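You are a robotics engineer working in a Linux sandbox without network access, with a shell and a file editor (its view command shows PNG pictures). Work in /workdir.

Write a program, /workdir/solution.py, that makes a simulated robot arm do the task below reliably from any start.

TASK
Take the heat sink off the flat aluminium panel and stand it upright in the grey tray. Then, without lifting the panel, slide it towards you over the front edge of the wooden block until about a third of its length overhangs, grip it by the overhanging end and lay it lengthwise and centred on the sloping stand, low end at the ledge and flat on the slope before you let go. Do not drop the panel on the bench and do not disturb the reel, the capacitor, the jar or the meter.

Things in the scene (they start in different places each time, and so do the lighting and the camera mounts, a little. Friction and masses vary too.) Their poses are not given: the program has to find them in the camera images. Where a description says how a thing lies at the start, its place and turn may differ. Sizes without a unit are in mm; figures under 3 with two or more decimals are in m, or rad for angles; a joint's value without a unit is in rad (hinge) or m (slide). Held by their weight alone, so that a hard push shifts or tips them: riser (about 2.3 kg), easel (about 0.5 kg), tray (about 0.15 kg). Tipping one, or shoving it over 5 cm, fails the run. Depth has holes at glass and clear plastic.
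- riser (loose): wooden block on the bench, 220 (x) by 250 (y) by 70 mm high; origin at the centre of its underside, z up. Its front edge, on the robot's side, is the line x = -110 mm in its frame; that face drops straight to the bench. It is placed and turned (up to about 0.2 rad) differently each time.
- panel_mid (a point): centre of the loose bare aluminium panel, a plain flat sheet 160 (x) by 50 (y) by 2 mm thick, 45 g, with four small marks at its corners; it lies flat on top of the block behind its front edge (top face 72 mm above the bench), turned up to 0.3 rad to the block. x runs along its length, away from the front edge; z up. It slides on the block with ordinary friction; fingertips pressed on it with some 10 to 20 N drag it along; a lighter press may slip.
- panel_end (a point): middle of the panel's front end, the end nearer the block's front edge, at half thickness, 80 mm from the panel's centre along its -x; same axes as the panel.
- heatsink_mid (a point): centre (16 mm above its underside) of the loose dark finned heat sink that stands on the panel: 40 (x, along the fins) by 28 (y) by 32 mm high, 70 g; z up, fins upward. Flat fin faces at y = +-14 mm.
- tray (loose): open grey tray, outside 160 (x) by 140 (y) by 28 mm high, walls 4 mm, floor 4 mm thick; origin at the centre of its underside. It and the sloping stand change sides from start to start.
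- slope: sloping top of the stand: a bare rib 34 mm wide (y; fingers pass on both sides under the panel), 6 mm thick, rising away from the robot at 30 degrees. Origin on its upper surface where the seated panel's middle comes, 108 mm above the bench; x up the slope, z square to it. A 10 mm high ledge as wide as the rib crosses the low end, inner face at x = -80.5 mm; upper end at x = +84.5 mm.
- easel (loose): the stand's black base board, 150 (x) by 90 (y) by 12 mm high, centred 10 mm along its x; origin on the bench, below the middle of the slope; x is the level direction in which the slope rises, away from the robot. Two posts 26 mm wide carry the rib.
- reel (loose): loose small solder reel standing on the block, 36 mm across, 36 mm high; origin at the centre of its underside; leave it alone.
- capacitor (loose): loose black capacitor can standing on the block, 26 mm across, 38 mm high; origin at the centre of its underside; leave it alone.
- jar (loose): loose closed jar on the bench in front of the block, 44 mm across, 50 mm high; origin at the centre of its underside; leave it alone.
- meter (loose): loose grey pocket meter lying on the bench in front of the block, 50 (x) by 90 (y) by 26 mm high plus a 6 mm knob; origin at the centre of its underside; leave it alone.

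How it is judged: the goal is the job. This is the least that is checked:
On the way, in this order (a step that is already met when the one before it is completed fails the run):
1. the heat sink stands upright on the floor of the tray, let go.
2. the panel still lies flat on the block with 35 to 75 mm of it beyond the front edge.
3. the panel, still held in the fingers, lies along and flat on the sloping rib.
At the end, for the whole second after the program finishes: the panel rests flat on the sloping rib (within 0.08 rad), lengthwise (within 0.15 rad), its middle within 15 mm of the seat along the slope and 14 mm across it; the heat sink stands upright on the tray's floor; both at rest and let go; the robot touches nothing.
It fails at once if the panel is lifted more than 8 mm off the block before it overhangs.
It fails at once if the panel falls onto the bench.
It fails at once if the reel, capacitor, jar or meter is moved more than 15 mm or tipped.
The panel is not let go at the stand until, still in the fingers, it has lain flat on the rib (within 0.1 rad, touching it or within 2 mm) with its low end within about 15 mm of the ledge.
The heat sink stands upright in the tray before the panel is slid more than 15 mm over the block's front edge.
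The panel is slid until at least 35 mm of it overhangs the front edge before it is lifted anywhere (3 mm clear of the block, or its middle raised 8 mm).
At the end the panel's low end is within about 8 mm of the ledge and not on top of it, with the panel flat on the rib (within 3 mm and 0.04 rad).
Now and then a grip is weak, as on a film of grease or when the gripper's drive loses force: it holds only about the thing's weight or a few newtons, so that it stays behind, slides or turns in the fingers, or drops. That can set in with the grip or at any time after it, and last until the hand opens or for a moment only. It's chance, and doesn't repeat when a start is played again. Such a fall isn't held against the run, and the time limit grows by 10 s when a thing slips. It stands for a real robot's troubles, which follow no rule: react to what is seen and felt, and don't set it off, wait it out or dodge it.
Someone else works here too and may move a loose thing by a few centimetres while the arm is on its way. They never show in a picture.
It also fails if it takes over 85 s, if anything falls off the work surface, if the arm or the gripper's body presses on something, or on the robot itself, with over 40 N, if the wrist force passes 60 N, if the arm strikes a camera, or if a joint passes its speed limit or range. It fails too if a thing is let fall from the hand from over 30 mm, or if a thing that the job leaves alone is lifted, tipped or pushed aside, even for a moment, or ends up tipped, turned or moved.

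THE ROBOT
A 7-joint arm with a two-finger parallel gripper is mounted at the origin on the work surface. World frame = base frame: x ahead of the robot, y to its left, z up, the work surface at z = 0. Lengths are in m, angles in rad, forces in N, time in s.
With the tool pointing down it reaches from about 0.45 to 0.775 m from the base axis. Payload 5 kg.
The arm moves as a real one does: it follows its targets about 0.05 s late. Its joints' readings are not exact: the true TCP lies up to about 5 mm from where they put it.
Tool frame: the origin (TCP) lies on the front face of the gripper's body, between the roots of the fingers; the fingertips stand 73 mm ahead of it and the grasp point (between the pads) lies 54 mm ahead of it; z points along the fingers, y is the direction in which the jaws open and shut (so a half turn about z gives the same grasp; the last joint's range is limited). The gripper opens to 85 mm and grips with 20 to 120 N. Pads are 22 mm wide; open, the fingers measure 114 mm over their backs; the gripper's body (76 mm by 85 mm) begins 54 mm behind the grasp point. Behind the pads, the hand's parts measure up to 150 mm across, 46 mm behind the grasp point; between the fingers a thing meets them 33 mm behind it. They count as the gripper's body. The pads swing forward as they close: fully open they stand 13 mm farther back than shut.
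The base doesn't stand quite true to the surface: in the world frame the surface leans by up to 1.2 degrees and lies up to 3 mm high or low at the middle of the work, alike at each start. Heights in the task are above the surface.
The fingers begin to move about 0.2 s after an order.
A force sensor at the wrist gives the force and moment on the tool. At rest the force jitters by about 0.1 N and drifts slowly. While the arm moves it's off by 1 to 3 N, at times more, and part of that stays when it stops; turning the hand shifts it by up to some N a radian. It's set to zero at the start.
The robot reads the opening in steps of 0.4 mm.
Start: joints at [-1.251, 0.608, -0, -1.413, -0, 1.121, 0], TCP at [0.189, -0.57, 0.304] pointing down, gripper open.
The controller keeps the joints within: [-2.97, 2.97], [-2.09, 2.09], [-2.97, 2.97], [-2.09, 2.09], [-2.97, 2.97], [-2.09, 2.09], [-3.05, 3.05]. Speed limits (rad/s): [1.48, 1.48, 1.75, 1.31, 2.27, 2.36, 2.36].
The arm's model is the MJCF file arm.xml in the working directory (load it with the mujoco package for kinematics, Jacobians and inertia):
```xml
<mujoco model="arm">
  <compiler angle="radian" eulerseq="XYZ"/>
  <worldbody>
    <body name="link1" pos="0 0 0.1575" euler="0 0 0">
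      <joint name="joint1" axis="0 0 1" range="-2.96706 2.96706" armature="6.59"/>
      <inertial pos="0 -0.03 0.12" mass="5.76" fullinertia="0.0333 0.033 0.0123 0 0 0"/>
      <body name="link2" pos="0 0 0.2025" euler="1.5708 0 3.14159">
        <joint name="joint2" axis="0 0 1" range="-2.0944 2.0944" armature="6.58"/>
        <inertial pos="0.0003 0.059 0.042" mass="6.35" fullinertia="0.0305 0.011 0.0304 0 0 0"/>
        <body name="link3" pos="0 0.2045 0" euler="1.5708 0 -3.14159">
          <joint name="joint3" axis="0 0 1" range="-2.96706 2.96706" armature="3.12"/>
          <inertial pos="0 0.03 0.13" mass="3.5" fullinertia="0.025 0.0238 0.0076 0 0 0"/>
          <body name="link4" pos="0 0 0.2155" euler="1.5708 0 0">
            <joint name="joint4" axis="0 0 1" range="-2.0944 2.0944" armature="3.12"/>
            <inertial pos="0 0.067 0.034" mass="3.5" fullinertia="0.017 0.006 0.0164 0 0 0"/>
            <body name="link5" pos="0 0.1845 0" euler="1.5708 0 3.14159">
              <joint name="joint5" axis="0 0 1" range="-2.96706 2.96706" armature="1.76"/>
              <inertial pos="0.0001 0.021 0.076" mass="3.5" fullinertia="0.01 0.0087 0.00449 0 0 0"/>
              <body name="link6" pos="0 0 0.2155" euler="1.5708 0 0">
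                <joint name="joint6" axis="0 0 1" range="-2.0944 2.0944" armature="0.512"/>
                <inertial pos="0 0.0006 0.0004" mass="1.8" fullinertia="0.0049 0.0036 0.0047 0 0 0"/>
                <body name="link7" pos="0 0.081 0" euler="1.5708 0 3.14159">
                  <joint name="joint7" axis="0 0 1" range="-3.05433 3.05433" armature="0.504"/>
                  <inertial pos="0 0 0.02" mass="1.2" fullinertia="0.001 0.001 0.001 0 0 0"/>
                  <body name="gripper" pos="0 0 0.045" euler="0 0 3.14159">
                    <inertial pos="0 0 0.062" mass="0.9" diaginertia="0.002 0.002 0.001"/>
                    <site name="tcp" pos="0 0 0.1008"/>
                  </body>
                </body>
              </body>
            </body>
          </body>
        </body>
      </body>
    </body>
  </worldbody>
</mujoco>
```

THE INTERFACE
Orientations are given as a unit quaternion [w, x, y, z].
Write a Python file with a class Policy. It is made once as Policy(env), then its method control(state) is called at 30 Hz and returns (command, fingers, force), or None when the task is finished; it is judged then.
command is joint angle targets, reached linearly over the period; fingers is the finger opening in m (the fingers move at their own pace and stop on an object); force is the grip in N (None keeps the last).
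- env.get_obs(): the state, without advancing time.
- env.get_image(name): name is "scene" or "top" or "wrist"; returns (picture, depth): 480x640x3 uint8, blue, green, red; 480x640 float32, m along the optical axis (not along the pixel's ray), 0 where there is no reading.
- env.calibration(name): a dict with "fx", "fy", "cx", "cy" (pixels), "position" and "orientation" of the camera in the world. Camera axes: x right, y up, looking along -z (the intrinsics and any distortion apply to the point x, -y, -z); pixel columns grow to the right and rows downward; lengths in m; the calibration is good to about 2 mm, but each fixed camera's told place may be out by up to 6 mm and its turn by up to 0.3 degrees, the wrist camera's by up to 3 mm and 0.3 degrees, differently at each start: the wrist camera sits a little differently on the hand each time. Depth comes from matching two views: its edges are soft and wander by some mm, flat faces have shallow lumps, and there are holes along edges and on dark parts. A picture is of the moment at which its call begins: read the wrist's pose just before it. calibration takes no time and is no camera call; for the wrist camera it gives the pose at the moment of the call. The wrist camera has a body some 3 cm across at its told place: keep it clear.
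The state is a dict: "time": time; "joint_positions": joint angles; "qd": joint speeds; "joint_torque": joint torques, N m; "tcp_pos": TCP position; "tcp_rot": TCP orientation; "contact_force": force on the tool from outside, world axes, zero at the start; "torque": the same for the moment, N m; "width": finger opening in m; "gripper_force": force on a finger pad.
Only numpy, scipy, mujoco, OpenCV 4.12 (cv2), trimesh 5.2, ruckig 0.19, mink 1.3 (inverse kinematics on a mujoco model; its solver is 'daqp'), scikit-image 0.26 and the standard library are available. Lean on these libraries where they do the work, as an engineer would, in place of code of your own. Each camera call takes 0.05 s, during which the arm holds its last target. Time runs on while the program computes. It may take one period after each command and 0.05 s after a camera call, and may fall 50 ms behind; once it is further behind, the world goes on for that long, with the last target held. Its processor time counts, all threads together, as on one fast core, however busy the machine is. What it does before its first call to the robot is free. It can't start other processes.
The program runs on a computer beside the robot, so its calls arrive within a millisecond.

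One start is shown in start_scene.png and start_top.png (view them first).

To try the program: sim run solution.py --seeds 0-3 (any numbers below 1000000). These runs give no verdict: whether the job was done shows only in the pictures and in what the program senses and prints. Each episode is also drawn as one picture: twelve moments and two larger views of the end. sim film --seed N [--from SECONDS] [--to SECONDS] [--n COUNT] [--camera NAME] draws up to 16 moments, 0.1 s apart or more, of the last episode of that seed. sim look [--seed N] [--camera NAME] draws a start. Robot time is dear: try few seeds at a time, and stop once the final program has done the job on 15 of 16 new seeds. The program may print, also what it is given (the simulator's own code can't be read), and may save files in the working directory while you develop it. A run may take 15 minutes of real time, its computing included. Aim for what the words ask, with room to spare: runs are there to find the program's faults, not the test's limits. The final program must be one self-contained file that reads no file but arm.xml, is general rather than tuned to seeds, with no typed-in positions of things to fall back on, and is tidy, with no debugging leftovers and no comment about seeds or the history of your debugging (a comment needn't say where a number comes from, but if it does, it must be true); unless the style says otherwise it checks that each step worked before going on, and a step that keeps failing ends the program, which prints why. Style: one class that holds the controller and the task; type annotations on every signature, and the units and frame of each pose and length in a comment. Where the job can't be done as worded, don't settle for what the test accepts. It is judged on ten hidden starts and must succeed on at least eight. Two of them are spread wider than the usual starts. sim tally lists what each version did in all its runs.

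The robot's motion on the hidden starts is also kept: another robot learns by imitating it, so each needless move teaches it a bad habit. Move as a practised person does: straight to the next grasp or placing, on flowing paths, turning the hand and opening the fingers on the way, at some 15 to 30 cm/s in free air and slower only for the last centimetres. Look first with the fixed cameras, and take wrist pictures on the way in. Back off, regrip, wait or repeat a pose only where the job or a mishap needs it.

```bash
cd /workdir; ls -la; cat arm.xml | head -5; sim --help; nproc; python -V
```

View /workdir/start_scene.png

View /workdir/start_top.png

```text
total 780
drwxr-xr-x  3 agent agent   4096 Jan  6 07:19 .
drwxr-xr-x 23 root  root    4096 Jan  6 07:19 ..
-rw-r--r--  1 agent agent   2247 Jan  1  1970 arm.xml
drwxr-xr-x  2 agent agent   4096 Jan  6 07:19 pics
-rw-r--r--  1 agent agent 401903 Jan  1  1970 start_scene.png
-rw-r--r--  1 agent agent 372778 Jan  1  1970 start_top.png
<mujoco model="arm">
  <compiler angle="radian" eulerseq="XYZ"/>
  <worldbody>
    <body name="link1" pos="0 0 0.1575" euler="0 0 0">
      <joint name="joint1" axis="0 0 1" range="-2.96706 2.96706" armature="6.59"/>
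usage: sim [-h] {run,look,film,tally} ...

positional arguments:
  {run,look,film,tally}

options:
  -h, --help            show this help message and exit
4
Python 3.13.15
```

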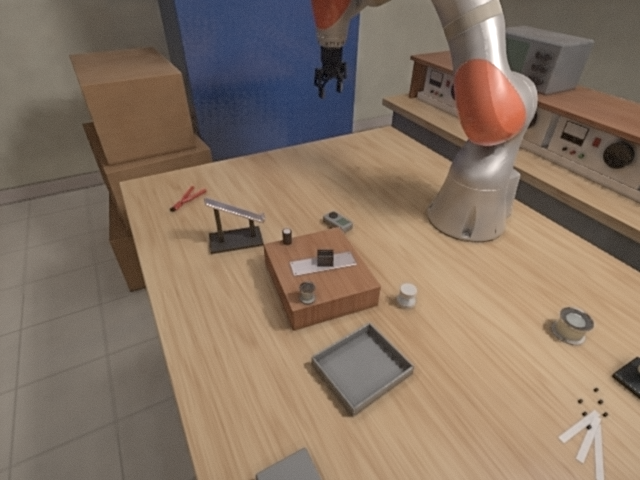

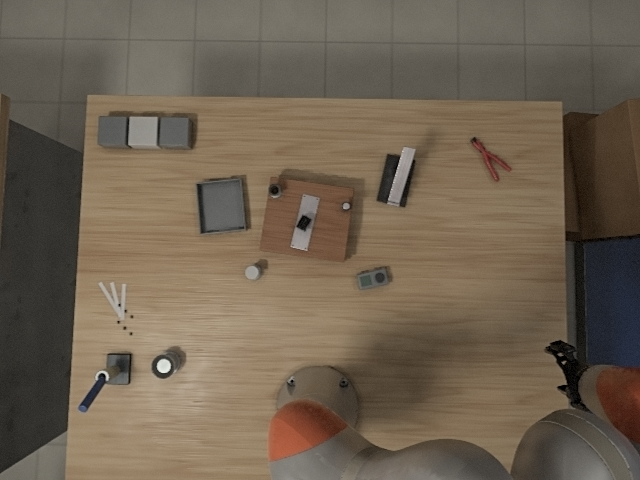

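```bash
cd /workdir; for c in run look film tally; do sim $c --help; done; ls pics; sim tally
```

```text
usage: sim run [-h] [--seeds SEEDS] [--film] program

positional arguments:
  program

options:
  -h, --help     show this help message and exit
  --seeds SEEDS
  --film
usage: sim look [-h] [--seed SEED] [--camera CAMERA]

options:
  -h, --help       show this help message and exit
  --seed SEED
  --camera CAMERA
usage: sim film [-h] [--seed SEED] [--from START] [--to STOP] [--n N]
                [--camera CAMERA]

options:
  -h, --help       show this help message and exit
  --seed SEED
  --from START
  --to STOP
  --n N
  --camera CAMERA
usage: sim tally [-h] [program]

positional arguments:
  program

options:
  -h, --help  show this help message and exit
no runs yet
```

```bash
cd /workdir; mkdir -p data; cat > grab.py <<'E'
import numpy as np, pickle, os, time
class Policy:
    def __init__(s, env):
        s.env=env
        d={'obs':env.get_obs()}
        for n in ['top','scene','wrist']:
            d[n]=(env.calibration(n),[env.get_image(n) for _ in range(2)])
            print(n,d[n][0])
        print(d['obs'], env.get_obs()['time'])
        pickle.dump(d,open('data/g_%d.pkl'%(time.time()*1000),'wb'))
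    def control(s,state):
        return None
E
time sim run grab.py --seeds 0-7; ls data pics
```

```text
seed 0: ran (1.6 s)
  peaks (forces smoothed over 0.04 s; joint_speed as a share of its limit): {'wrist_N': 0.03, 'joint_speed': 0.0}
  printed:
    top {'fx': 408.46201760533364, 'fy': 408.46201760533364, 'cx': 321.89002551155824, 'cy': 237.35228291759014, 'position': array([ 0.40184115, -0.02563085,  1.22407752]), 'orientation': array([-0.70336061, -0.04035564,  0.031701  ,  0.70897837])}
    scene {'fx': 387.640200277624, 'fy': 387.640200277624, 'cx': 326.3804296178419, 'cy': 240.34407678561143, 'position': array([0.88351087, 0.6782854 , 0.73567694]), 'orientation': array([0.22503775, 0.10941405, 0.40621164, 0.87885077])}
    wrist {'fx': 487.05927349803954, 'fy': 487.05927349803954, 'cx': 312.49270233212553, 'cy': 242.87576094496694, 'position': array([ 0.23435939, -0.63287189,  0.37305149]), 'orientation': array([-0.15762366,  0.0235868 , -0.14713585,  0.97619132])}
    {'time': 0.0, 'joint_positions': array([-1.25100601e+00,  6.07796786e-01,  1.15475956e-05, -1.41319732e+00,
           -1.40857388e-07,  1.12058332e+00,  1.13212417e-05]), 'qd': array([-0.00218485, -0.0008836 , -0.00169901,  0.00027058,  0.00109225,
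            0.003747  ,  0.00030075]), 'joint_torque': array([-6.33139908e-01, -5.75664294e+01, -8.15192654e-01,  2.40757325e+01,
           -6.81135486e-01, -3.99693489e-02,  5.15559166e-03]), 'tcp_pos': array([ 0.18862408, -0.56957243,  0.30392399]), 'tcp_rot': array([ 1.83534446e-06,  8.10668188e-01, -5.85505840e-01,  8.06433714e-06]), 'contact_force': array([0., 0., 0.]), 'torque': array([-0.00237265, -0.00153472, -0.00356884]), 'gripper_force': 0.0, 'width': 0.085275} 0.3
seed 1: ran (1.6 s)
  peaks (forces smoothed over 0.04 s; joint_speed as a share of its limit): {'wrist_N': 0.03, 'joint_speed': 0.0}
  printed:
    top {'fx': 408.46201760533364, 'fy': 408.46201760533364, 'cx': 321.89002551155824, 'cy': 237.35228291759014, 'position': array([ 0.38419601, -0.01536629,  1.24517315]), 'orientation': array([-0.69853145, -0.04518113,  0.03354745,  0.71336319])}
    scene {'fx': 387.640200277624, 'fy': 387.640200277624, 'cx': 326.3804296178419, 'cy': 240.34407678561143, 'position': array([0.88655853, 0.6574345 , 0.69701285]), 'orientation': array([0.23464765, 0.11393806, 0.40912476, 0.8744001 ])}
    wrist {'fx': 487.05927349803954, 'fy': 487.05927349803954, 'cx': 312.49270233212553, 'cy': 242.87576094496694, 'position': array([ 0.23436204, -0.63287129,  0.37305109]), 'orientation': array([-0.15762366,  0.0235868 , -0.14713585,  0.97619132])}
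    {'time': 0.0, 'joint_positions': array([-1.25099871e+00,  6.07803481e-01,  1.36053939e-06, -1.41320459e+00,
            1.92263120e-06,  1.12060264e+00, -3.11703557e-06]), 'qd': array([-1.86793703e-03, -7.87528914e-05,  2.43572033e-03,  2.14541513e-03,
            1.36429307e-03,  2.10197569e-03,  9.21642657e-04]), 'joint_torque': array([-6.32394706e-01, -5.75608844e+01, -8.12526965e-01,  2.40823333e+01,
           -6.76196060e-01, -3.78396760e-02,  5.06877169e-03]), 'tcp_pos': array([ 0.18862116, -0.56956532,  0.30391735]), 'tcp_rot': array([-6.30441908e-06,  8.10671842e-01, -5.85500780e-01, -6.58715244e-06]), 'contact_force': array([0., 0., 0.]), 'torque': array([ 0.00352176, -0.00805763,  0.00238393]), 'gripper_force': 0.0, 'width': 0.085275} 0.3
seed 2: ran (1.6 s)
  peaks (forces smoothed over 0.04 s; joint_speed as a share of its limit): {'wrist_N': 0.03, 'joint_speed': 0.0}
  printed:
    top {'fx': 408.46201760533364, 'fy': 408.46201760533364, 'cx': 321.89002551155824, 'cy': 237.35228291759014, 'position': array([0.3955893 , 0.00150907, 1.25080505]), 'orientation': array([ 0.71138238,  0.03395136, -0.04164059, -0.70074851])}
    scene {'fx': 387.640200277624, 'fy': 387.640200277624, 'cx': 326.3804296178419, 'cy': 240.34407678561143, 'position': array([0.90291239, 0.68464867, 0.72166541]), 'orientation': array([0.23658981, 0.10187152, 0.41643011, 0.87191366])}
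    wrist {'fx': 487.05927349803954, 'fy': 487.05927349803954, 'cx': 312.49270233212553, 'cy': 242.87576094496694, 'position': array([ 0.23436268, -0.63287004,  0.37305171]), 'orientation': array([-0.15762366,  0.0235868 , -0.14713585,  0.97619132])}
    {'time': 0.0, 'joint_positions': array([-1.25098888e+00,  6.07803731e-01,  6.05862825e-06, -1.41319800e+00,
           -6.02470948e-06,  1.12060851e+00,  1.75111129e-06]), 'qd': array([ 0.00133331,  0.00078593,  0.00139458, -0.00130937,  0.00109676,
            0.00099617,  0.00025173]), 'joint_torque': array([-6.33239942e-01, -5.75659741e+01, -8.20814423e-01,  2.40756721e+01,
           -6.79616371e-01, -3.95930169e-02, -8.42215126e-04]), 'tcp_pos': array([ 0.18862796, -0.56956443,  0.30391958]), 'tcp_rot': array([-4.35108705e-06,  8.10675437e-01, -5.85495803e-01, -7.70217931e-06]), 'contact_force': array([0., 0., 0.]), 'torque': array([ 0.00088694,  0.00462725, -0.00252017]), 'gripper_force': 0.0, 'width': 0.085275} 0.3
seed 3: ran (1.6 s)
  peaks (forces smoothed over 0.04 s; joint_speed as a share of its limit): {'wrist_N': 0.03, 'joint_speed': 0.0}
  printed:
    top {'fx': 408.46201760533364, 'fy': 408.46201760533364, 'cx': 321.89002551155824, 'cy': 237.35228291759014, 'position': array([ 0.40861353, -0.01530131,  1.25155581]), 'orientation': array([ 0.71447449,  0.03561631, -0.01876332, -0.69850241])}
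    scene {'fx': 387.640200277624, 'fy': 387.640200277624, 'cx': 326.3804296178419, 'cy': 240.34407678561143, 'position': array([0.90212857, 0.66919099, 0.7227094 ]), 'orientation': array([0.23326323, 0.10670284, 0.41126789, 0.87467794])}
    wrist {'fx': 487.05927349803954, 'fy': 487.05927349803954, 'cx': 312.49270233212553, 'cy': 242.87576094496694, 'position': array([ 0.2343604 , -0.63287203,  0.3730511 ]), 'orientation': array([-0.15762366,  0.0235868 , -0.14713585,  0.97619132])}
    {'time': 0.0, 'joint_positions': array([-1.25099596e+00,  6.07802416e-01, -1.23726476e-06, -1.41319883e+00,
            1.17539853e-05,  1.12059880e+00,  4.05449171e-06]), 'qd': array([ 2.02064370e-04,  1.21365161e-03, -3.31864203e-04, -8.04781794e-04,
            4.67985381e-05, -8.61682135e-04, -3.08890802e-05]), 'joint_torque': array([-6.27610310e-01, -5.75636061e+01, -8.17919434e-01,  2.40706081e+01,
           -6.79760531e-01, -3.63745530e-02,  6.22603934e-03]), 'tcp_pos': array([ 0.18862435, -0.56956767,  0.30392007]), 'tcp_rot': array([-6.16649643e-06,  8.10668671e-01, -5.85505172e-01, -1.03983008e-07]), 'contact_force': array([0., 0., 0.]), 'torque': array([-0.00234389, -0.00325843, -0.0049827 ]), 'gripper_force': 0.0, 'width': 0.085275} 0.3
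seed 4: ran (1.6 s)
  peaks (forces smoothed over 0.04 s; joint_speed as a share of its limit): {'wrist_N': 0.03, 'joint_speed': 0.0}
  printed:
    top {'fx': 408.46201760533364, 'fy': 408.46201760533364, 'cx': 321.89002551155824, 'cy': 237.35228291759014, 'position': array([ 0.38523032, -0.02851736,  1.24837709]), 'orientation': array([ 0.70955124,  0.05111906, -0.03001666, -0.70215588])}
    scene {'fx': 387.640200277624, 'fy': 387.640200277624, 'cx': 326.3804296178419, 'cy': 240.34407678561143, 'position': array([0.89970113, 0.69427657, 0.72270027]), 'orientation': array([0.24253513, 0.1140281 , 0.41666009, 0.86865912])}
    wrist {'fx': 487.05927349803954, 'fy': 487.05927349803954, 'cx': 312.49270233212553, 'cy': 242.87576094496694, 'position': array([ 0.23436293, -0.63287108,  0.37305096]), 'orientation': array([-0.15762366,  0.0235868 , -0.14713585,  0.97619132])}
    {'time': 0.0, 'joint_positions': array([-1.25099699e+00,  6.07803788e-01,  3.99590497e-06, -1.41319297e+00,
            3.44638886e-06,  1.12059830e+00, -1.17971251e-05]), 'qd': array([-6.44252660e-04, -9.48437962e-04, -8.99119765e-04,  7.81695786e-04,
            8.77982705e-04,  2.28296763e-05, -3.65081440e-05]), 'joint_torque': array([-6.31250019e-01, -5.75704617e+01, -8.19945761e-01,  2.40766889e+01,
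           -6.82283025e-01, -3.22931219e-02, -2.18549350e-03]), 'tcp_pos': array([ 0.18862551, -0.5695698 ,  0.30392135]), 'tcp_rot': array([-2.88713730e-06,  8.10675327e-01, -5.85495956e-01,  6.01099016e-07]), 'contact_force': array([0., 0., 0.]), 'torque': array([ 0.00925495, -0.00664729,  0.00993876]), 'gripper_force': 0.0, 'width': 0.085275} 0.3
seed 5: ran (1.6 s)
  peaks (forces smoothed over 0.04 s; joint_speed as a share of its limit): {'wrist_N': 0.03, 'joint_speed': 0.0}
  printed:
    top {'fx': 408.46201760533364, 'fy': 408.46201760533364, 'cx': 321.89002551155824, 'cy': 237.35228291759014, 'position': array([ 0.3942075 , -0.00339434,  1.23647476]), 'orientation': array([-0.70055537, -0.03314618,  0.03554776,  0.71194091])}
    scene {'fx': 387.640200277624, 'fy': 387.640200277624, 'cx': 326.3804296178419, 'cy': 240.34407678561143, 'position': array([0.88993621, 0.66628797, 0.72141589]), 'orientation': array([0.20929497, 0.11012904, 0.41346847, 0.87926733])}
    wrist {'fx': 487.05927349803954, 'fy': 487.05927349803954, 'cx': 312.49270233212553, 'cy': 242.87576094496694, 'position': array([ 0.23436093, -0.63287059,  0.37305187]), 'orientation': array([-0.15762366,  0.0235868 , -0.14713585,  0.97619132])}
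    {'time': 0.0, 'joint_positions': array([-1.25099541e+00,  6.07796043e-01,  2.09652459e-06, -1.41320997e+00,
            4.83403329e-06,  1.12058912e+00, -1.40095565e-05]), 'qd': array([-0.00108063, -0.00190712,  0.00075484,  0.00023679,  0.00100207,
           -0.00227638, -0.00129302]), 'joint_torque': array([-6.28937208e-01, -5.75718085e+01, -8.14863670e-01,  2.40680557e+01,
           -6.83283636e-01, -4.09701115e-02,  7.41842708e-03]), 'tcp_pos': array([ 0.18862438, -0.56956565,  0.30391988]), 'tcp_rot': array([-2.97518801e-06,  8.10675803e-01, -5.85495297e-01,  6.19816811e-07]), 'contact_force': array([0., 0., 0.]), 'torque': array([-0.00078215,  0.00209357,  0.00335601]), 'gripper_force': 0.0, 'width': 0.085275} 0.3
seed 6: ran (1.6 s)
  peaks (forces smoothed over 0.04 s; joint_speed as a share of its limit): {'wrist_N': 0.03, 'joint_speed': 0.0}
  printed:
    top {'fx': 408.46201760533364, 'fy': 408.46201760533364, 'cx': 321.89002551155824, 'cy': 237.35228291759014, 'position': array([ 0.42135888, -0.02942587,  1.23868277]), 'orientation': array([ 0.71075166,  0.03471714, -0.0259544 , -0.70210624])}
    scene {'fx': 387.640200277624, 'fy': 387.640200277624, 'cx': 326.3804296178419, 'cy': 240.34407678561143, 'position': array([0.88522283, 0.67259636, 0.72814526]), 'orientation': array([0.23062503, 0.10783564, 0.40640967, 0.87750484])}
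    wrist {'fx': 487.05927349803954, 'fy': 487.05927349803954, 'cx': 312.49270233212553, 'cy': 242.87576094496694, 'position': array([ 0.23436163, -0.63287171,  0.37305094]), 'orientation': array([-0.15762366,  0.0235868 , -0.14713585,  0.97619132])}
    {'time': 0.0, 'joint_positions': array([-1.25100667e+00,  6.07794843e-01,  1.83268303e-06, -1.41320196e+00,
           -8.45228733e-06,  1.12060724e+00, -1.37091363e-06]), 'qd': array([ 0.00012521, -0.0011181 , -0.00059576,  0.000942  ,  0.00048789,
           -0.00010958,  0.00016873]), 'joint_torque': array([-6.26547579e-01, -5.75611717e+01, -8.14956012e-01,  2.40767273e+01,
           -6.85733835e-01, -3.67507178e-02,  1.19735269e-03]), 'tcp_pos': array([ 0.188615  , -0.56956788,  0.30392348]), 'tcp_rot': array([-6.76469200e-07,  8.10670436e-01, -5.85502728e-01, -6.54164546e-06]), 'contact_force': array([0., 0., 0.]), 'torque': array([0.00407166, 0.00148172, 0.00188846]), 'gripper_force': 0.0, 'width': 0.085275} 0.3
seed 7: ran (1.6 s)
  peaks (forces smoothed over 0.04 s; joint_speed as a share of its limit): {'wrist_N': 0.03, 'joint_speed': 0.0}
  printed:
    top {'fx': 408.46201760533364, 'fy': 408.46201760533364, 'cx': 321.89002551155824, 'cy': 237.35228291759014, 'position': array([ 0.38109831, -0.02455866,  1.22903256]), 'orientation': array([ 0.71578634,  0.05109608, -0.03009295, -0.69579704])}
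    scene {'fx': 387.640200277624, 'fy': 387.640200277624, 'cx': 326.3804296178419, 'cy': 240.34407678561143, 'position': array([0.87801843, 0.66167669, 0.69635723]), 'orientation': array([0.23185752, 0.10158028, 0.41983574, 0.87158562])}
    wrist {'fx': 487.05927349803954, 'fy': 487.05927349803954, 'cx': 312.49270233212553, 'cy': 242.87576094496694, 'position': array([ 0.2343652 , -0.63287173,  0.37304987]), 'orientation': array([-0.15762366,  0.0235868 , -0.14713585,  0.97619132])}
    {'time': 0.0, 'joint_positions': array([-1.25100399e+00,  6.07804037e-01,  2.76272443e-07, -1.41321278e+00,
            3.50527449e-06,  1.12059149e+00, -1.75487708e-06]), 'qd': array([ 8.04470552e-05,  2.04182196e-04,  1.87429461e-03, -9.71453662e-04,
            8.45408640e-04,  1.30480385e-03, -8.48071248e-04]), 'joint_torque': array([-6.21762094e-01, -5.75698190e+01, -8.24178222e-01,  2.40818586e+01,
           -6.82690726e-01, -4.59308016e-02,  5.56313829e-03]), 'tcp_pos': array([ 0.18861767, -0.56956565,  0.30391407]), 'tcp_rot': array([-5.92311093e-06,  8.10669434e-01, -5.85504114e-01, -5.37109349e-06]), 'contact_force': array([0., 0., 0.]), 'torque': array([-0.00497017,  0.00332845,  0.00901697]), 'gripper_force': 0.0, 'width': 0.085275} 0.3
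8 run
data:
g_1799220016761.pkl
g_1799220016918.pkl
g_1799220016927.pkl
g_1799220017028.pkl
g_1799220022020.pkl
g_1799220022025.pkl
g_1799220022031.pkl
g_1799220022043.pkl

pics:

real	0m10.531s
user	0m0.030s
sys	0m0.007s
```

```bash
cd /workdir; cat > viz.py <<'E'
import numpy as np, pickle, glob, cv2
from scipy.spatial.transform import Rotation as Rot
def cloud(cal,d):
    v,u=np.mgrid[:480,:640]
    p=np.stack([(u-cal['cx'])/cal['fx']*d,-(v-cal['cy'])/cal['fy']*d,-d],-1)
    R=Rot.from_quat(cal['orientation'],scalar_first=True).as_matrix()
    return p@R.T+cal['position']
if __name__=='__main__':
    fs=sorted(glob.glob('data/g_*'))
    rows=[];rows2=[]
    for f in fs:
        d=pickle.load(open(f,'rb'))
        cal,ims=d['top']; im,dep=ims[0]
        P=cloud(cal,dep)
        h=cv2.applyColorMap(np.clip((P[...,2]+.02)/.17*255,0,255).astype('u1'),cv2.COLORMAP_TURBO);h[dep==0]=0
        rows.append(cv2.resize(im[110:330,150:480],None,fx=1.5,fy=1.5,interpolation=cv2.INTER_CUBIC));rows2.append(cv2.resize(h[110:330,150:480],None,fx=1.5,fy=1.5,interpolation=0))
    cv2.imwrite('a.png',np.vstack([np.hstack(rows[:4]),np.hstack(rows2[:4]),np.hstack(rows[4:]),np.hstack(rows2[4:])]))
    d=pickle.load(open(fs[0],'rb'))
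    o=[]
    for n in ['top','scene','wrist']:
        cal,ims=d[n]; im,dep=ims[0];P=cloud(cal,dep)
        h=cv2.applyColorMap(np.clip((P[...,2]+.02)/.17*255,0,255).astype('u1'),cv2.COLORMAP_TURBO);h[dep==0]=0
        o.append(np.vstack([im,h]))
        m=(dep>0)&(ims[1][1]>0);print(n,np.median(abs(dep-ims[1][1])[m]))
    cv2.imwrite('b.png',np.hstack(o))
    ob=d['obs'];R=Rot.from_quat(ob['tcp_rot'],scalar_first=True).as_matrix();c=d['wrist'][0]
    print(R.T@(c['position']-ob['tcp_pos']));print(R.T@Rot.from_quat(c['orientation'],scalar_first=True).as_matrix());print(R)
E
python viz.py
```

View /workdir/a.png

View /workdir/b.png

```text
top 0.0033919811
scene 0.0032622814
wrist 0.00078463554
[ 0.07447233 -0.02351715 -0.06913135]
[[ 3.32101690e-04  9.55591556e-01  2.94694193e-01]
 [ 9.99999892e-01 -4.12789058e-04  2.11595903e-04]
 [ 3.23845797e-04  2.94694091e-01 -9.55591591e-01]]
[[ 3.14367387e-01 -9.49301399e-01  7.05243957e-06]
 [-9.49301399e-01 -3.14367387e-01  1.01197361e-05]
 [-7.38962264e-06 -9.87620574e-06 -1.00000000e+00]]
```

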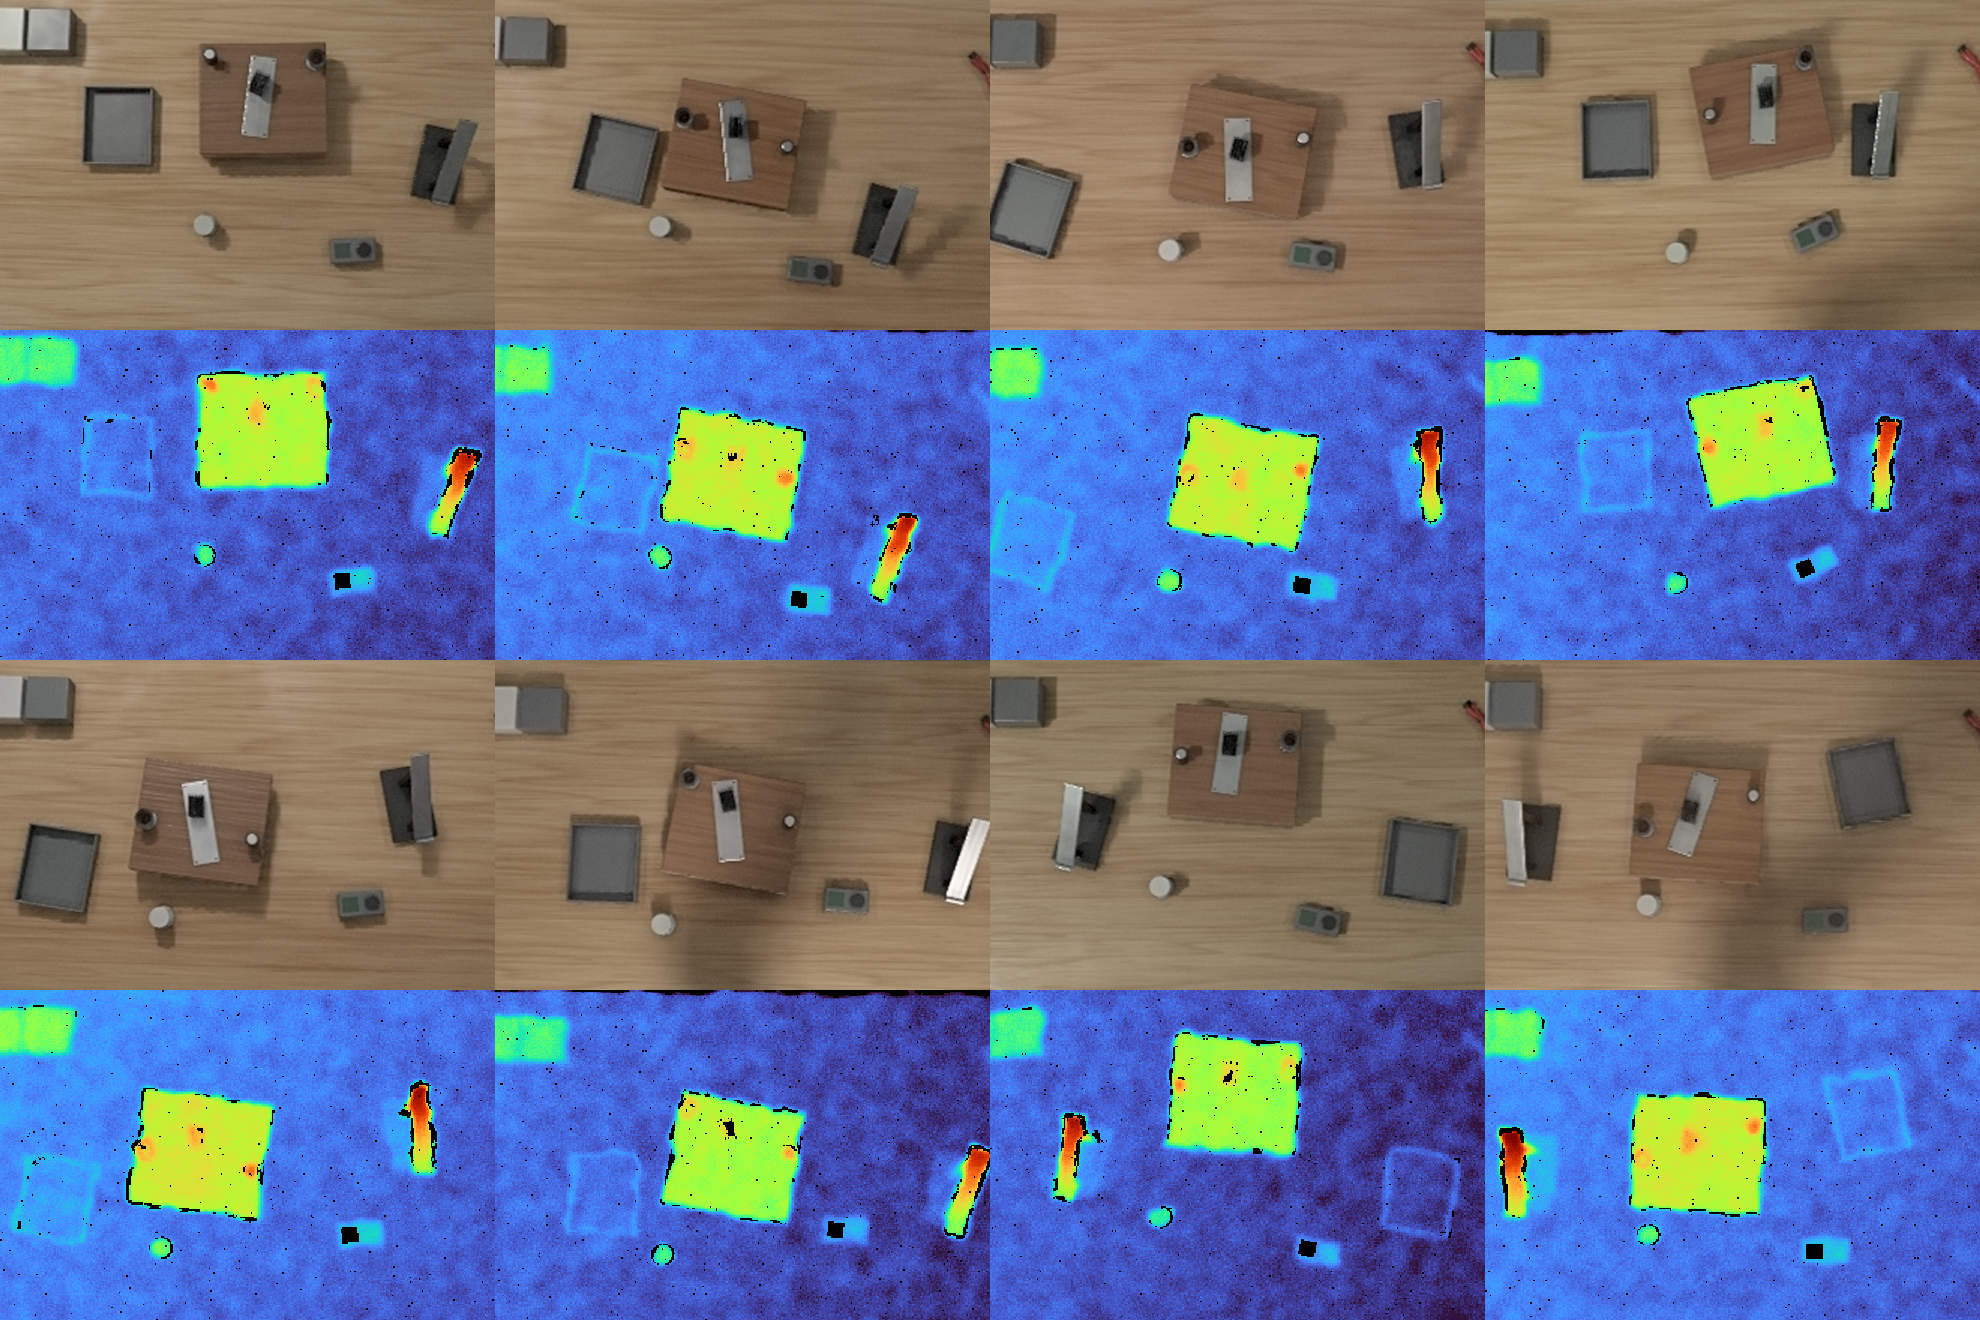

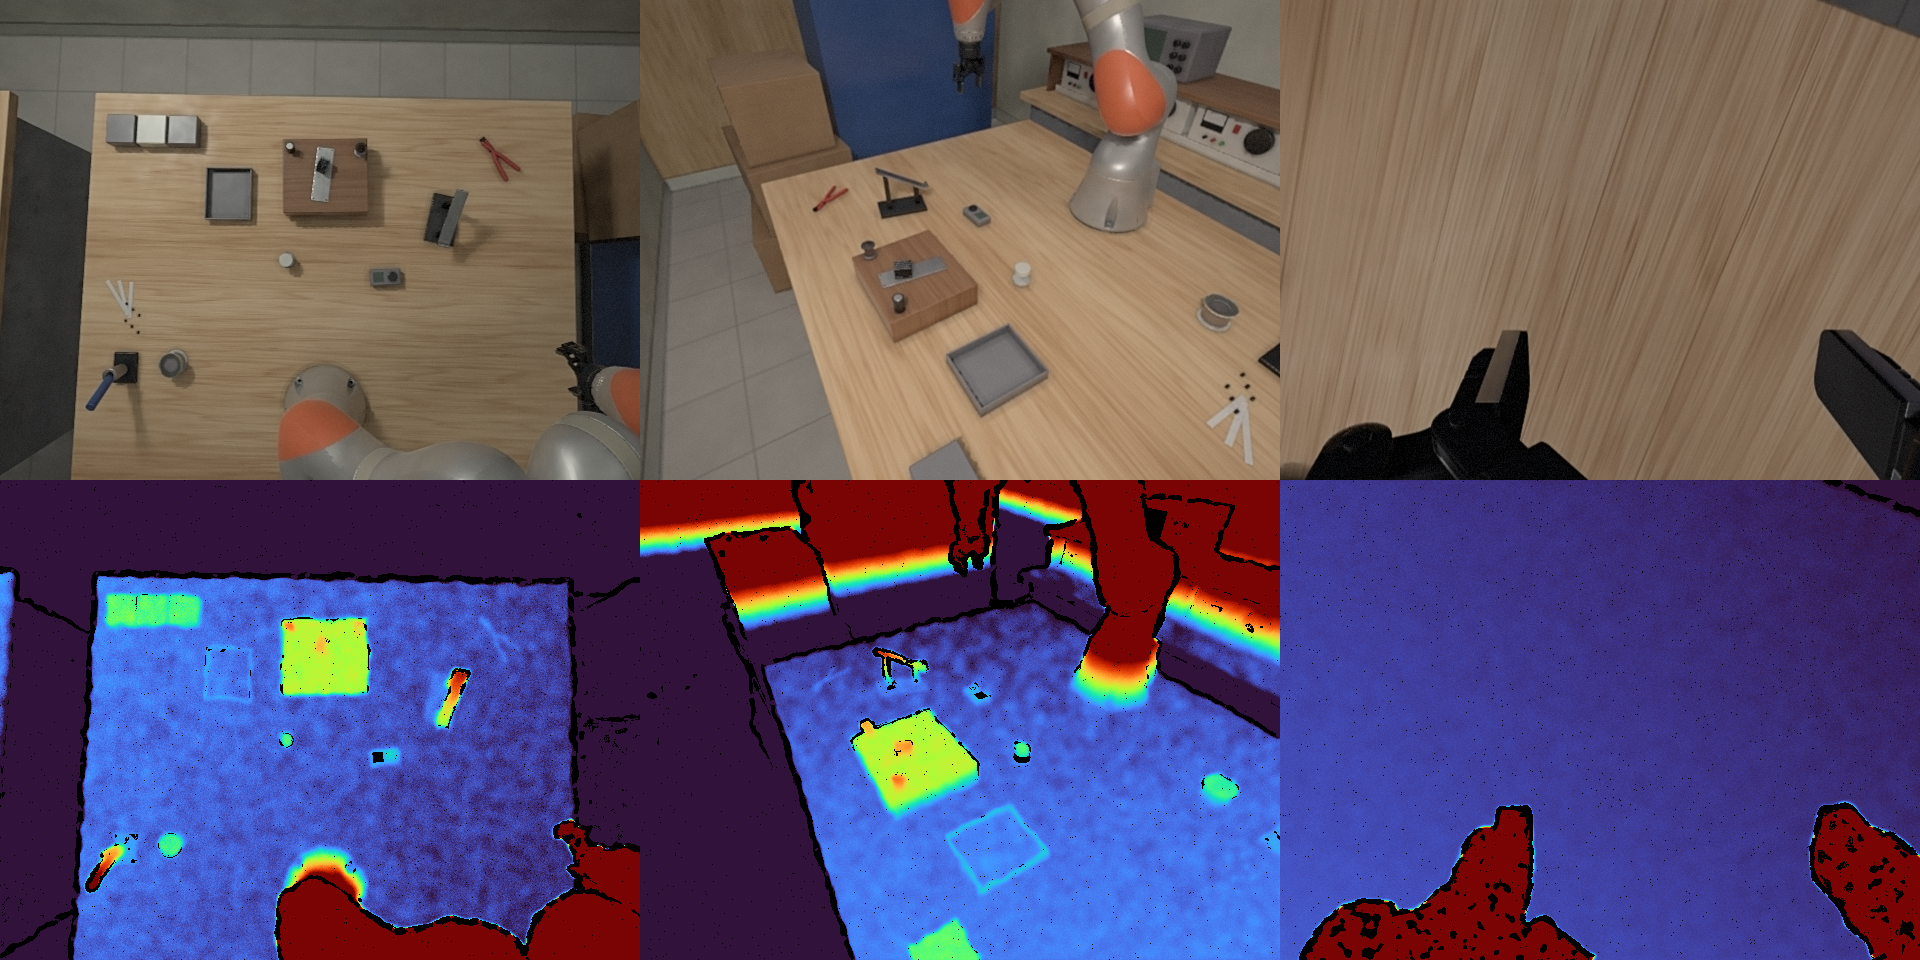

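```bash
cd /workdir; cat > per0.py <<'E'
import numpy as np, cv2
from scipy.spatial.transform import Rotation
def frame(xyz,yaw=0.,pitch=0.):
    T=np.eye(4);T[:3,:3]=Rotation.from_euler('ZY',[yaw,-pitch]).as_matrix();T[:3,3]=xyz;return T
def mkshot(cal,im,dep,bench=np.eye(4)):
    T=np.eye(4);T[:3,:3]=Rotation.from_quat(cal['orientation'],scalar_first=True).as_matrix()@np.diag([1,-1,-1]);T[:3,3]=cal['position']
    return dict(im=im,dep=dep,K=np.array([[cal['fx'],0,cal['cx']],[0,cal['fy'],cal['cy']],[0,0,1]]),T=np.linalg.inv(bench)@T)
def cloud(s,step=1):
    v,u=np.mgrid[:480:step,:640:step];d=s['dep'][::step,::step];K=s['K']
    p=np.stack([(u-K[0,2])/K[0,0]*d,(v-K[1,2])/K[1,1]*d,d],-1)
    return p@s['T'][:3,:3].T+s['T'][:3,3]
def fit_bench(s):
    p=cloud(s,4).reshape(-1,3);p=p[(p[:,0]>.25)&(p[:,0]<.85)&(abs(p[:,1])<.55)&(abs(p[:,2])<.03)]
    A=np.c_[p[:,:2],np.ones(len(p))];k=np.ones(len(p),bool)
    for tol in(.012,.007,.006):
        c=np.linalg.lstsq(A[k],p[k,2],rcond=None)[0];k=abs(A@c-p[:,2])<tol
    T=np.eye(4);T[:3,:3]=Rotation.from_rotvec([c[1],-c[0],0]).as_matrix();T[2,3]=c[2];return T,c
def ortho(s,plane,half,res):
    n=(2*np.round(np.array(half)/res)+1).astype(int)
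    G=np.array([[res,0,-res*(n[0]//2)],[0,res,-res*(n[1]//2)],[0,0,0],[0,0,1]])
    C=np.linalg.inv(s['T'])@plane;H=s['K']@C[:3]@G
    im=cv2.warpPerspective(s['im'],H,tuple(n),flags=cv2.INTER_LINEAR|cv2.WARP_INVERSE_MAP)
    d=cv2.warpPerspective(s['dep'],H,tuple(n),flags=cv2.INTER_NEAREST|cv2.WARP_INVERSE_MAP)
    d0=H[2,0]*np.arange(n[0])+H[2,1]*np.arange(n[1])[:,None]+H[2,2]
    rise=np.where(d>0,(1-d/d0)*np.linalg.inv(C)[2,3],np.nan)
    return im,rise
def match(ev,res,size,band,yaws):
    best=(-1e9,)
    r=int(np.hypot(*size)/2/res+band/res)+1;y,x=np.mgrid[-r:r+1,-r:r+1]*res
    E=cv2.copyMakeBorder(ev.astype('f4'),r,r,r,r,0)
    for a in yaws:
        d=np.maximum(abs(x*np.cos(a)+y*np.sin(a))-size[0]/2,abs(-x*np.sin(a)+y*np.cos(a))-size[1]/2)
        t=(np.clip(-2*d/res,-1,1)*(d<band)).astype('f4')
        _,m,_,l=cv2.minMaxLoc(cv2.matchTemplate(E,t,cv2.TM_CCORR));m/=abs(t).sum()
        if m>best[0]:best=(m,(l[0]-ev.shape[1]//2)*res,(l[1]-ev.shape[0]//2)*res,a)
    return best
def sat(im):
    f=im.astype('f4');return (f[...,2]-f[...,0])/(f[...,2]+f[...,0]+8)
def survey(s):
    o={}
    im,r=ortho(s,frame([.6,0,.07]),(.32,.6),.005)
    m=match(np.nan_to_num(np.clip((r+.03)/.015,-1,1)),.005,(.22,.25),.015,np.arange(-.4,.41,.04));o['block']=np.array([m[1]+.6,m[2],m[3],m[0]])
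    b=o['block'];im,r=ortho(s,frame([b[0],b[1],.072]),(.13,.13),.002)
    S=sat(im);w=np.median(S)
    m=match(np.clip((.55*w-S)/(.3*w),-1,1),.002,(.16,.05),.01,b[2]+np.arange(-.45,.46,.03));o['panel']=np.array([m[1]+b[0],m[2]+b[1],m[3],m[0]])
    b=o['panel'];im,r=ortho(s,frame([b[0],b[1],.095]),(.08,.04),.002);V=im.max(-1).astype('f4');w=np.median(V)
    m=match(np.clip((.55*w-V)/(.2*w),-1,1),.002,(.04,.028),.006,b[2]+np.arange(-.6,.61,.05));o['sink']=np.array([m[1]+b[0],m[2]+b[1],m[3],m[0]])
    im,r=ortho(s,frame([.6,0,.02]),(.32,.6),.005);S=sat(im);w=np.median(S)
    m=match(np.where(abs(r+.01)>.025,-1,np.clip((.55*w-S)/(.3*w),-1,1)),.005,(.16,.14),.015,np.arange(-1.5,1.6,.1));o['tray']=np.array([m[1]+.6,m[2],m[3],m[0]])
    P=cloud(s);k=(P[...,2]>.055)&(P[...,2]<.18)&(P[...,0]>.3)&(s['dep']>0)
    n,l=cv2.connectedComponents(k.astype('u1'))
    for i in range(1,n):
        p=P[l==i]
        if 250<len(p)<1500 and np.percentile(p[:,2],90)>.12:
            c=p.mean(0);u=np.linalg.svd(p[:,:2]-c[:2],full_matrices=False)[2][0];u*=np.sign(u[0]);o['stand']=np.array([c[0],c[1],np.arctan2(u[1],u[0]),c[2]])
    return o
if __name__=='__main__':
    import glob,pickle,time
    np.set_printoptions(precision=3,suppress=True)
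    for f in sorted(glob.glob('data/g_*')):
        d=pickle.load(open(f,'rb'));cal,ims=d['top'];B,c=fit_bench(mkshot(cal,*ims[0]));t=time.time()
        o=survey(mkshot(cal,*ims[0],B));cs=fit_bench(mkshot(d['scene'][0],*d['scene'][1][0]))[1];print(c*1000,cs*1000,o,time.time()-t)
E
python per0.py
cat per0.py | sed '/^if __name__/,$d' > tour.py; cat >> tour.py <<'E'
import mujoco, mink, pickle, time
class Policy:
    def __init__(s,env):
        s.env=env;s.m=mujoco.MjModel.from_xml_path('arm.xml');s.c=mink.Configuration(s.m)
        s.t=mink.FrameTask('tcp','site',1,.3);s.p=mink.PostureTask(s.m,[0,0,.02,0,0,0,0]);s.p.set_target(np.zeros(7))
        st=env.get_obs();s.c.update(st['joint_positions']);s.rec=[]
        cal=env.calibration('top');I=env.get_image('top');s.rec.append(('top',cal,I,st));s.B=fit_bench(mkshot(cal,*I))[0];s.o=survey(mkshot(cal,*I,s.B));print(s.o)
        s.x=np.r_[st['tcp_pos']-[0,0,.073],-1.251,0];s.w=.085;s.g=s.run()
    def go(s,x,T):
        a=s.x.copy();n=int(T*30)
        for i in range(1,n+6):
            u=min(1,i/n);s.x=a+(np.array(x)-a)*(10*u**3-15*u**4+6*u**5);yield
        s.rec.append(('wrist',s.env.calibration('wrist'),s.env.get_image('wrist'),s.st))
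    def run(s):
        h=s.o['sink'];s.w=.055
        yield from s.go([h[0]-.03,h[1]-.03,.21,h[2],0],2.5)
        yield from s.go([h[0],h[1],.14,h[2],0],.8)
        s.w=0
        yield from s.go([h[0],h[1],.21,h[2],0],.8)
        s.w=.05
        h=s.o['stand'];u=np.array([np.cos(h[2]),np.sin(h[2])]);p=h[:2]-.05*u;sg=np.sign(h[1])
        yield from s.go([p[0],p[1]-sg*.11,.18,h[2],.17],1.8)
        yield from s.go([p[0],p[1],.12,h[2],.17],1)
        s.rec.append(('scene',s.env.calibration('scene'),s.env.get_image('scene'),s.st));s.rec.append(('top',s.env.calibration('top'),s.env.get_image('top'),s.st))
        pickle.dump((s.B,s.o,s.rec),open('data/t_%d.pkl'%(time.time()*1000),'wb'))
    def control(s,st):
        s.st=st
        try: next(s.g)
        except StopIteration: return None
        T=s.B@frame(s.x[:3],s.x[3],s.x[4])@np.diag([1,-1,-1,1]);T[:3,3]-=.073*T[:3,2]
        s.t.set_target(mink.SE3.from_matrix(T))
        for _ in range(3): s.c.integrate_inplace(mink.solve_ik(s.c,[s.t,s.p],1,'daqp',1e-6),1)
        return s.c.q.copy(),s.w,40
E
```

```text
[ 7.424 12.046 -6.156] [ 8.922 12.586 -5.466] {'block': array([ 0.68,  0.01, -0.  ,  0.95]), 'panel': array([ 0.688,  0.018, -0.09 ,  0.895]), 'sink': array([ 0.706,  0.018, -0.39 ,  0.797]), 'tray': array([0.63 , 0.305, 0.   , 0.915]), 'stand': array([ 0.562, -0.35 , -0.235,  0.1  ])} 0.09288382530212402
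[ 9.379 15.539 -3.645] [  8.359  19.425 -12.071] {'block': array([ 0.615,  0.03 , -0.16 ,  0.944]), 'panel': array([0.623, 0.028, 0.11 , 0.904]), 'sink': array([0.643, 0.026, 0.01 , 0.796]), 'tray': array([ 0.59 ,  0.27 , -0.2  ,  0.885]), 'stand': array([ 0.461, -0.274, -0.285,  0.099])} 0.07796096801757812
[ 6.581 16.293 -1.323] [ 2.461 18.537 -0.749] {'block': array([ 0.595,  0.   , -0.2  ,  0.94 ]), 'panel': array([0.583, 0.008, 0.01 , 0.914]), 'sink': array([ 0.597,  0.006, -0.24 ,  0.879]), 'tray': array([ 0.495,  0.425, -0.3  ,  0.915]), 'stand': array([ 0.604, -0.348,  0.163,  0.1  ])} 0.08327150344848633
[ 7.451 20.489 -5.702] [  8.697  17.244 -10.13 ] {'block': array([ 0.68 , -0.035,  0.16 ,  0.925]), 'panel': array([ 0.69 , -0.039, -0.02 ,  0.911]), 'sink': array([ 0.696, -0.043,  0.03 ,  0.865]), 'tray': array([0.63 , 0.26 , 0.   , 0.941]), 'stand': array([ 0.62 , -0.265, -0.045,  0.099])} 0.0646657943725586
[10.679 14.37  -1.549] [ 2.909 16.524 -1.122] {'block': array([ 0.565,  0.125, -0.12 ,  0.926]), 'panel': array([0.569, 0.125, 0.18 , 0.897]), 'sink': array([0.593, 0.131, 0.03 , 0.961]), 'tray': array([ 0.475,  0.415, -0.1  ,  0.909]), 'stand': array([ 0.619, -0.287,  0.189,  0.098])} 0.0675191879272461
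[ 4.607 15.333 -7.395] [ 2.707 16.271  1.41 ] {'block': array([ 0.57 ,  0.05 , -0.16 ,  0.926]), 'panel': array([0.582, 0.06 , 0.11 , 0.91 ]), 'sink': array([0.618, 0.06 , 0.21 , 0.893]), 'tray': array([0.5  , 0.315, 0.   , 0.961]), 'stand': array([ 0.506, -0.393, -0.199,  0.1  ])} 0.06465530395507812
[ 5.769 14.582 -9.736] [ 4.541 12.075  4.429] {'block': array([ 0.68 ,  0.015, -0.08 ,  0.93 ]), 'panel': array([ 0.702,  0.025, -0.17 ,  0.894]), 'sink': array([ 0.714,  0.025, -0.02 ,  0.92 ]), 'tray': array([ 0.485, -0.355, -0.2  ,  0.921]), 'stand': array([ 0.557,  0.329, -0.278,  0.099])} 0.07365179061889648
[ 7.681 10.074 -0.207] [ 9.614 14.227 -7.521] {'block': array([ 0.575,  0.075, -0.   ,  0.959]), 'panel': array([ 0.593,  0.083, -0.33 ,  0.829]), 'sink': array([ 0.595,  0.089, -0.23 ,  0.742]), 'tray': array([ 0.67 , -0.265,  0.2  ,  0.886]), 'stand': array([ 0.534,  0.413, -0.094,  0.099])} 0.08031558990478516
```

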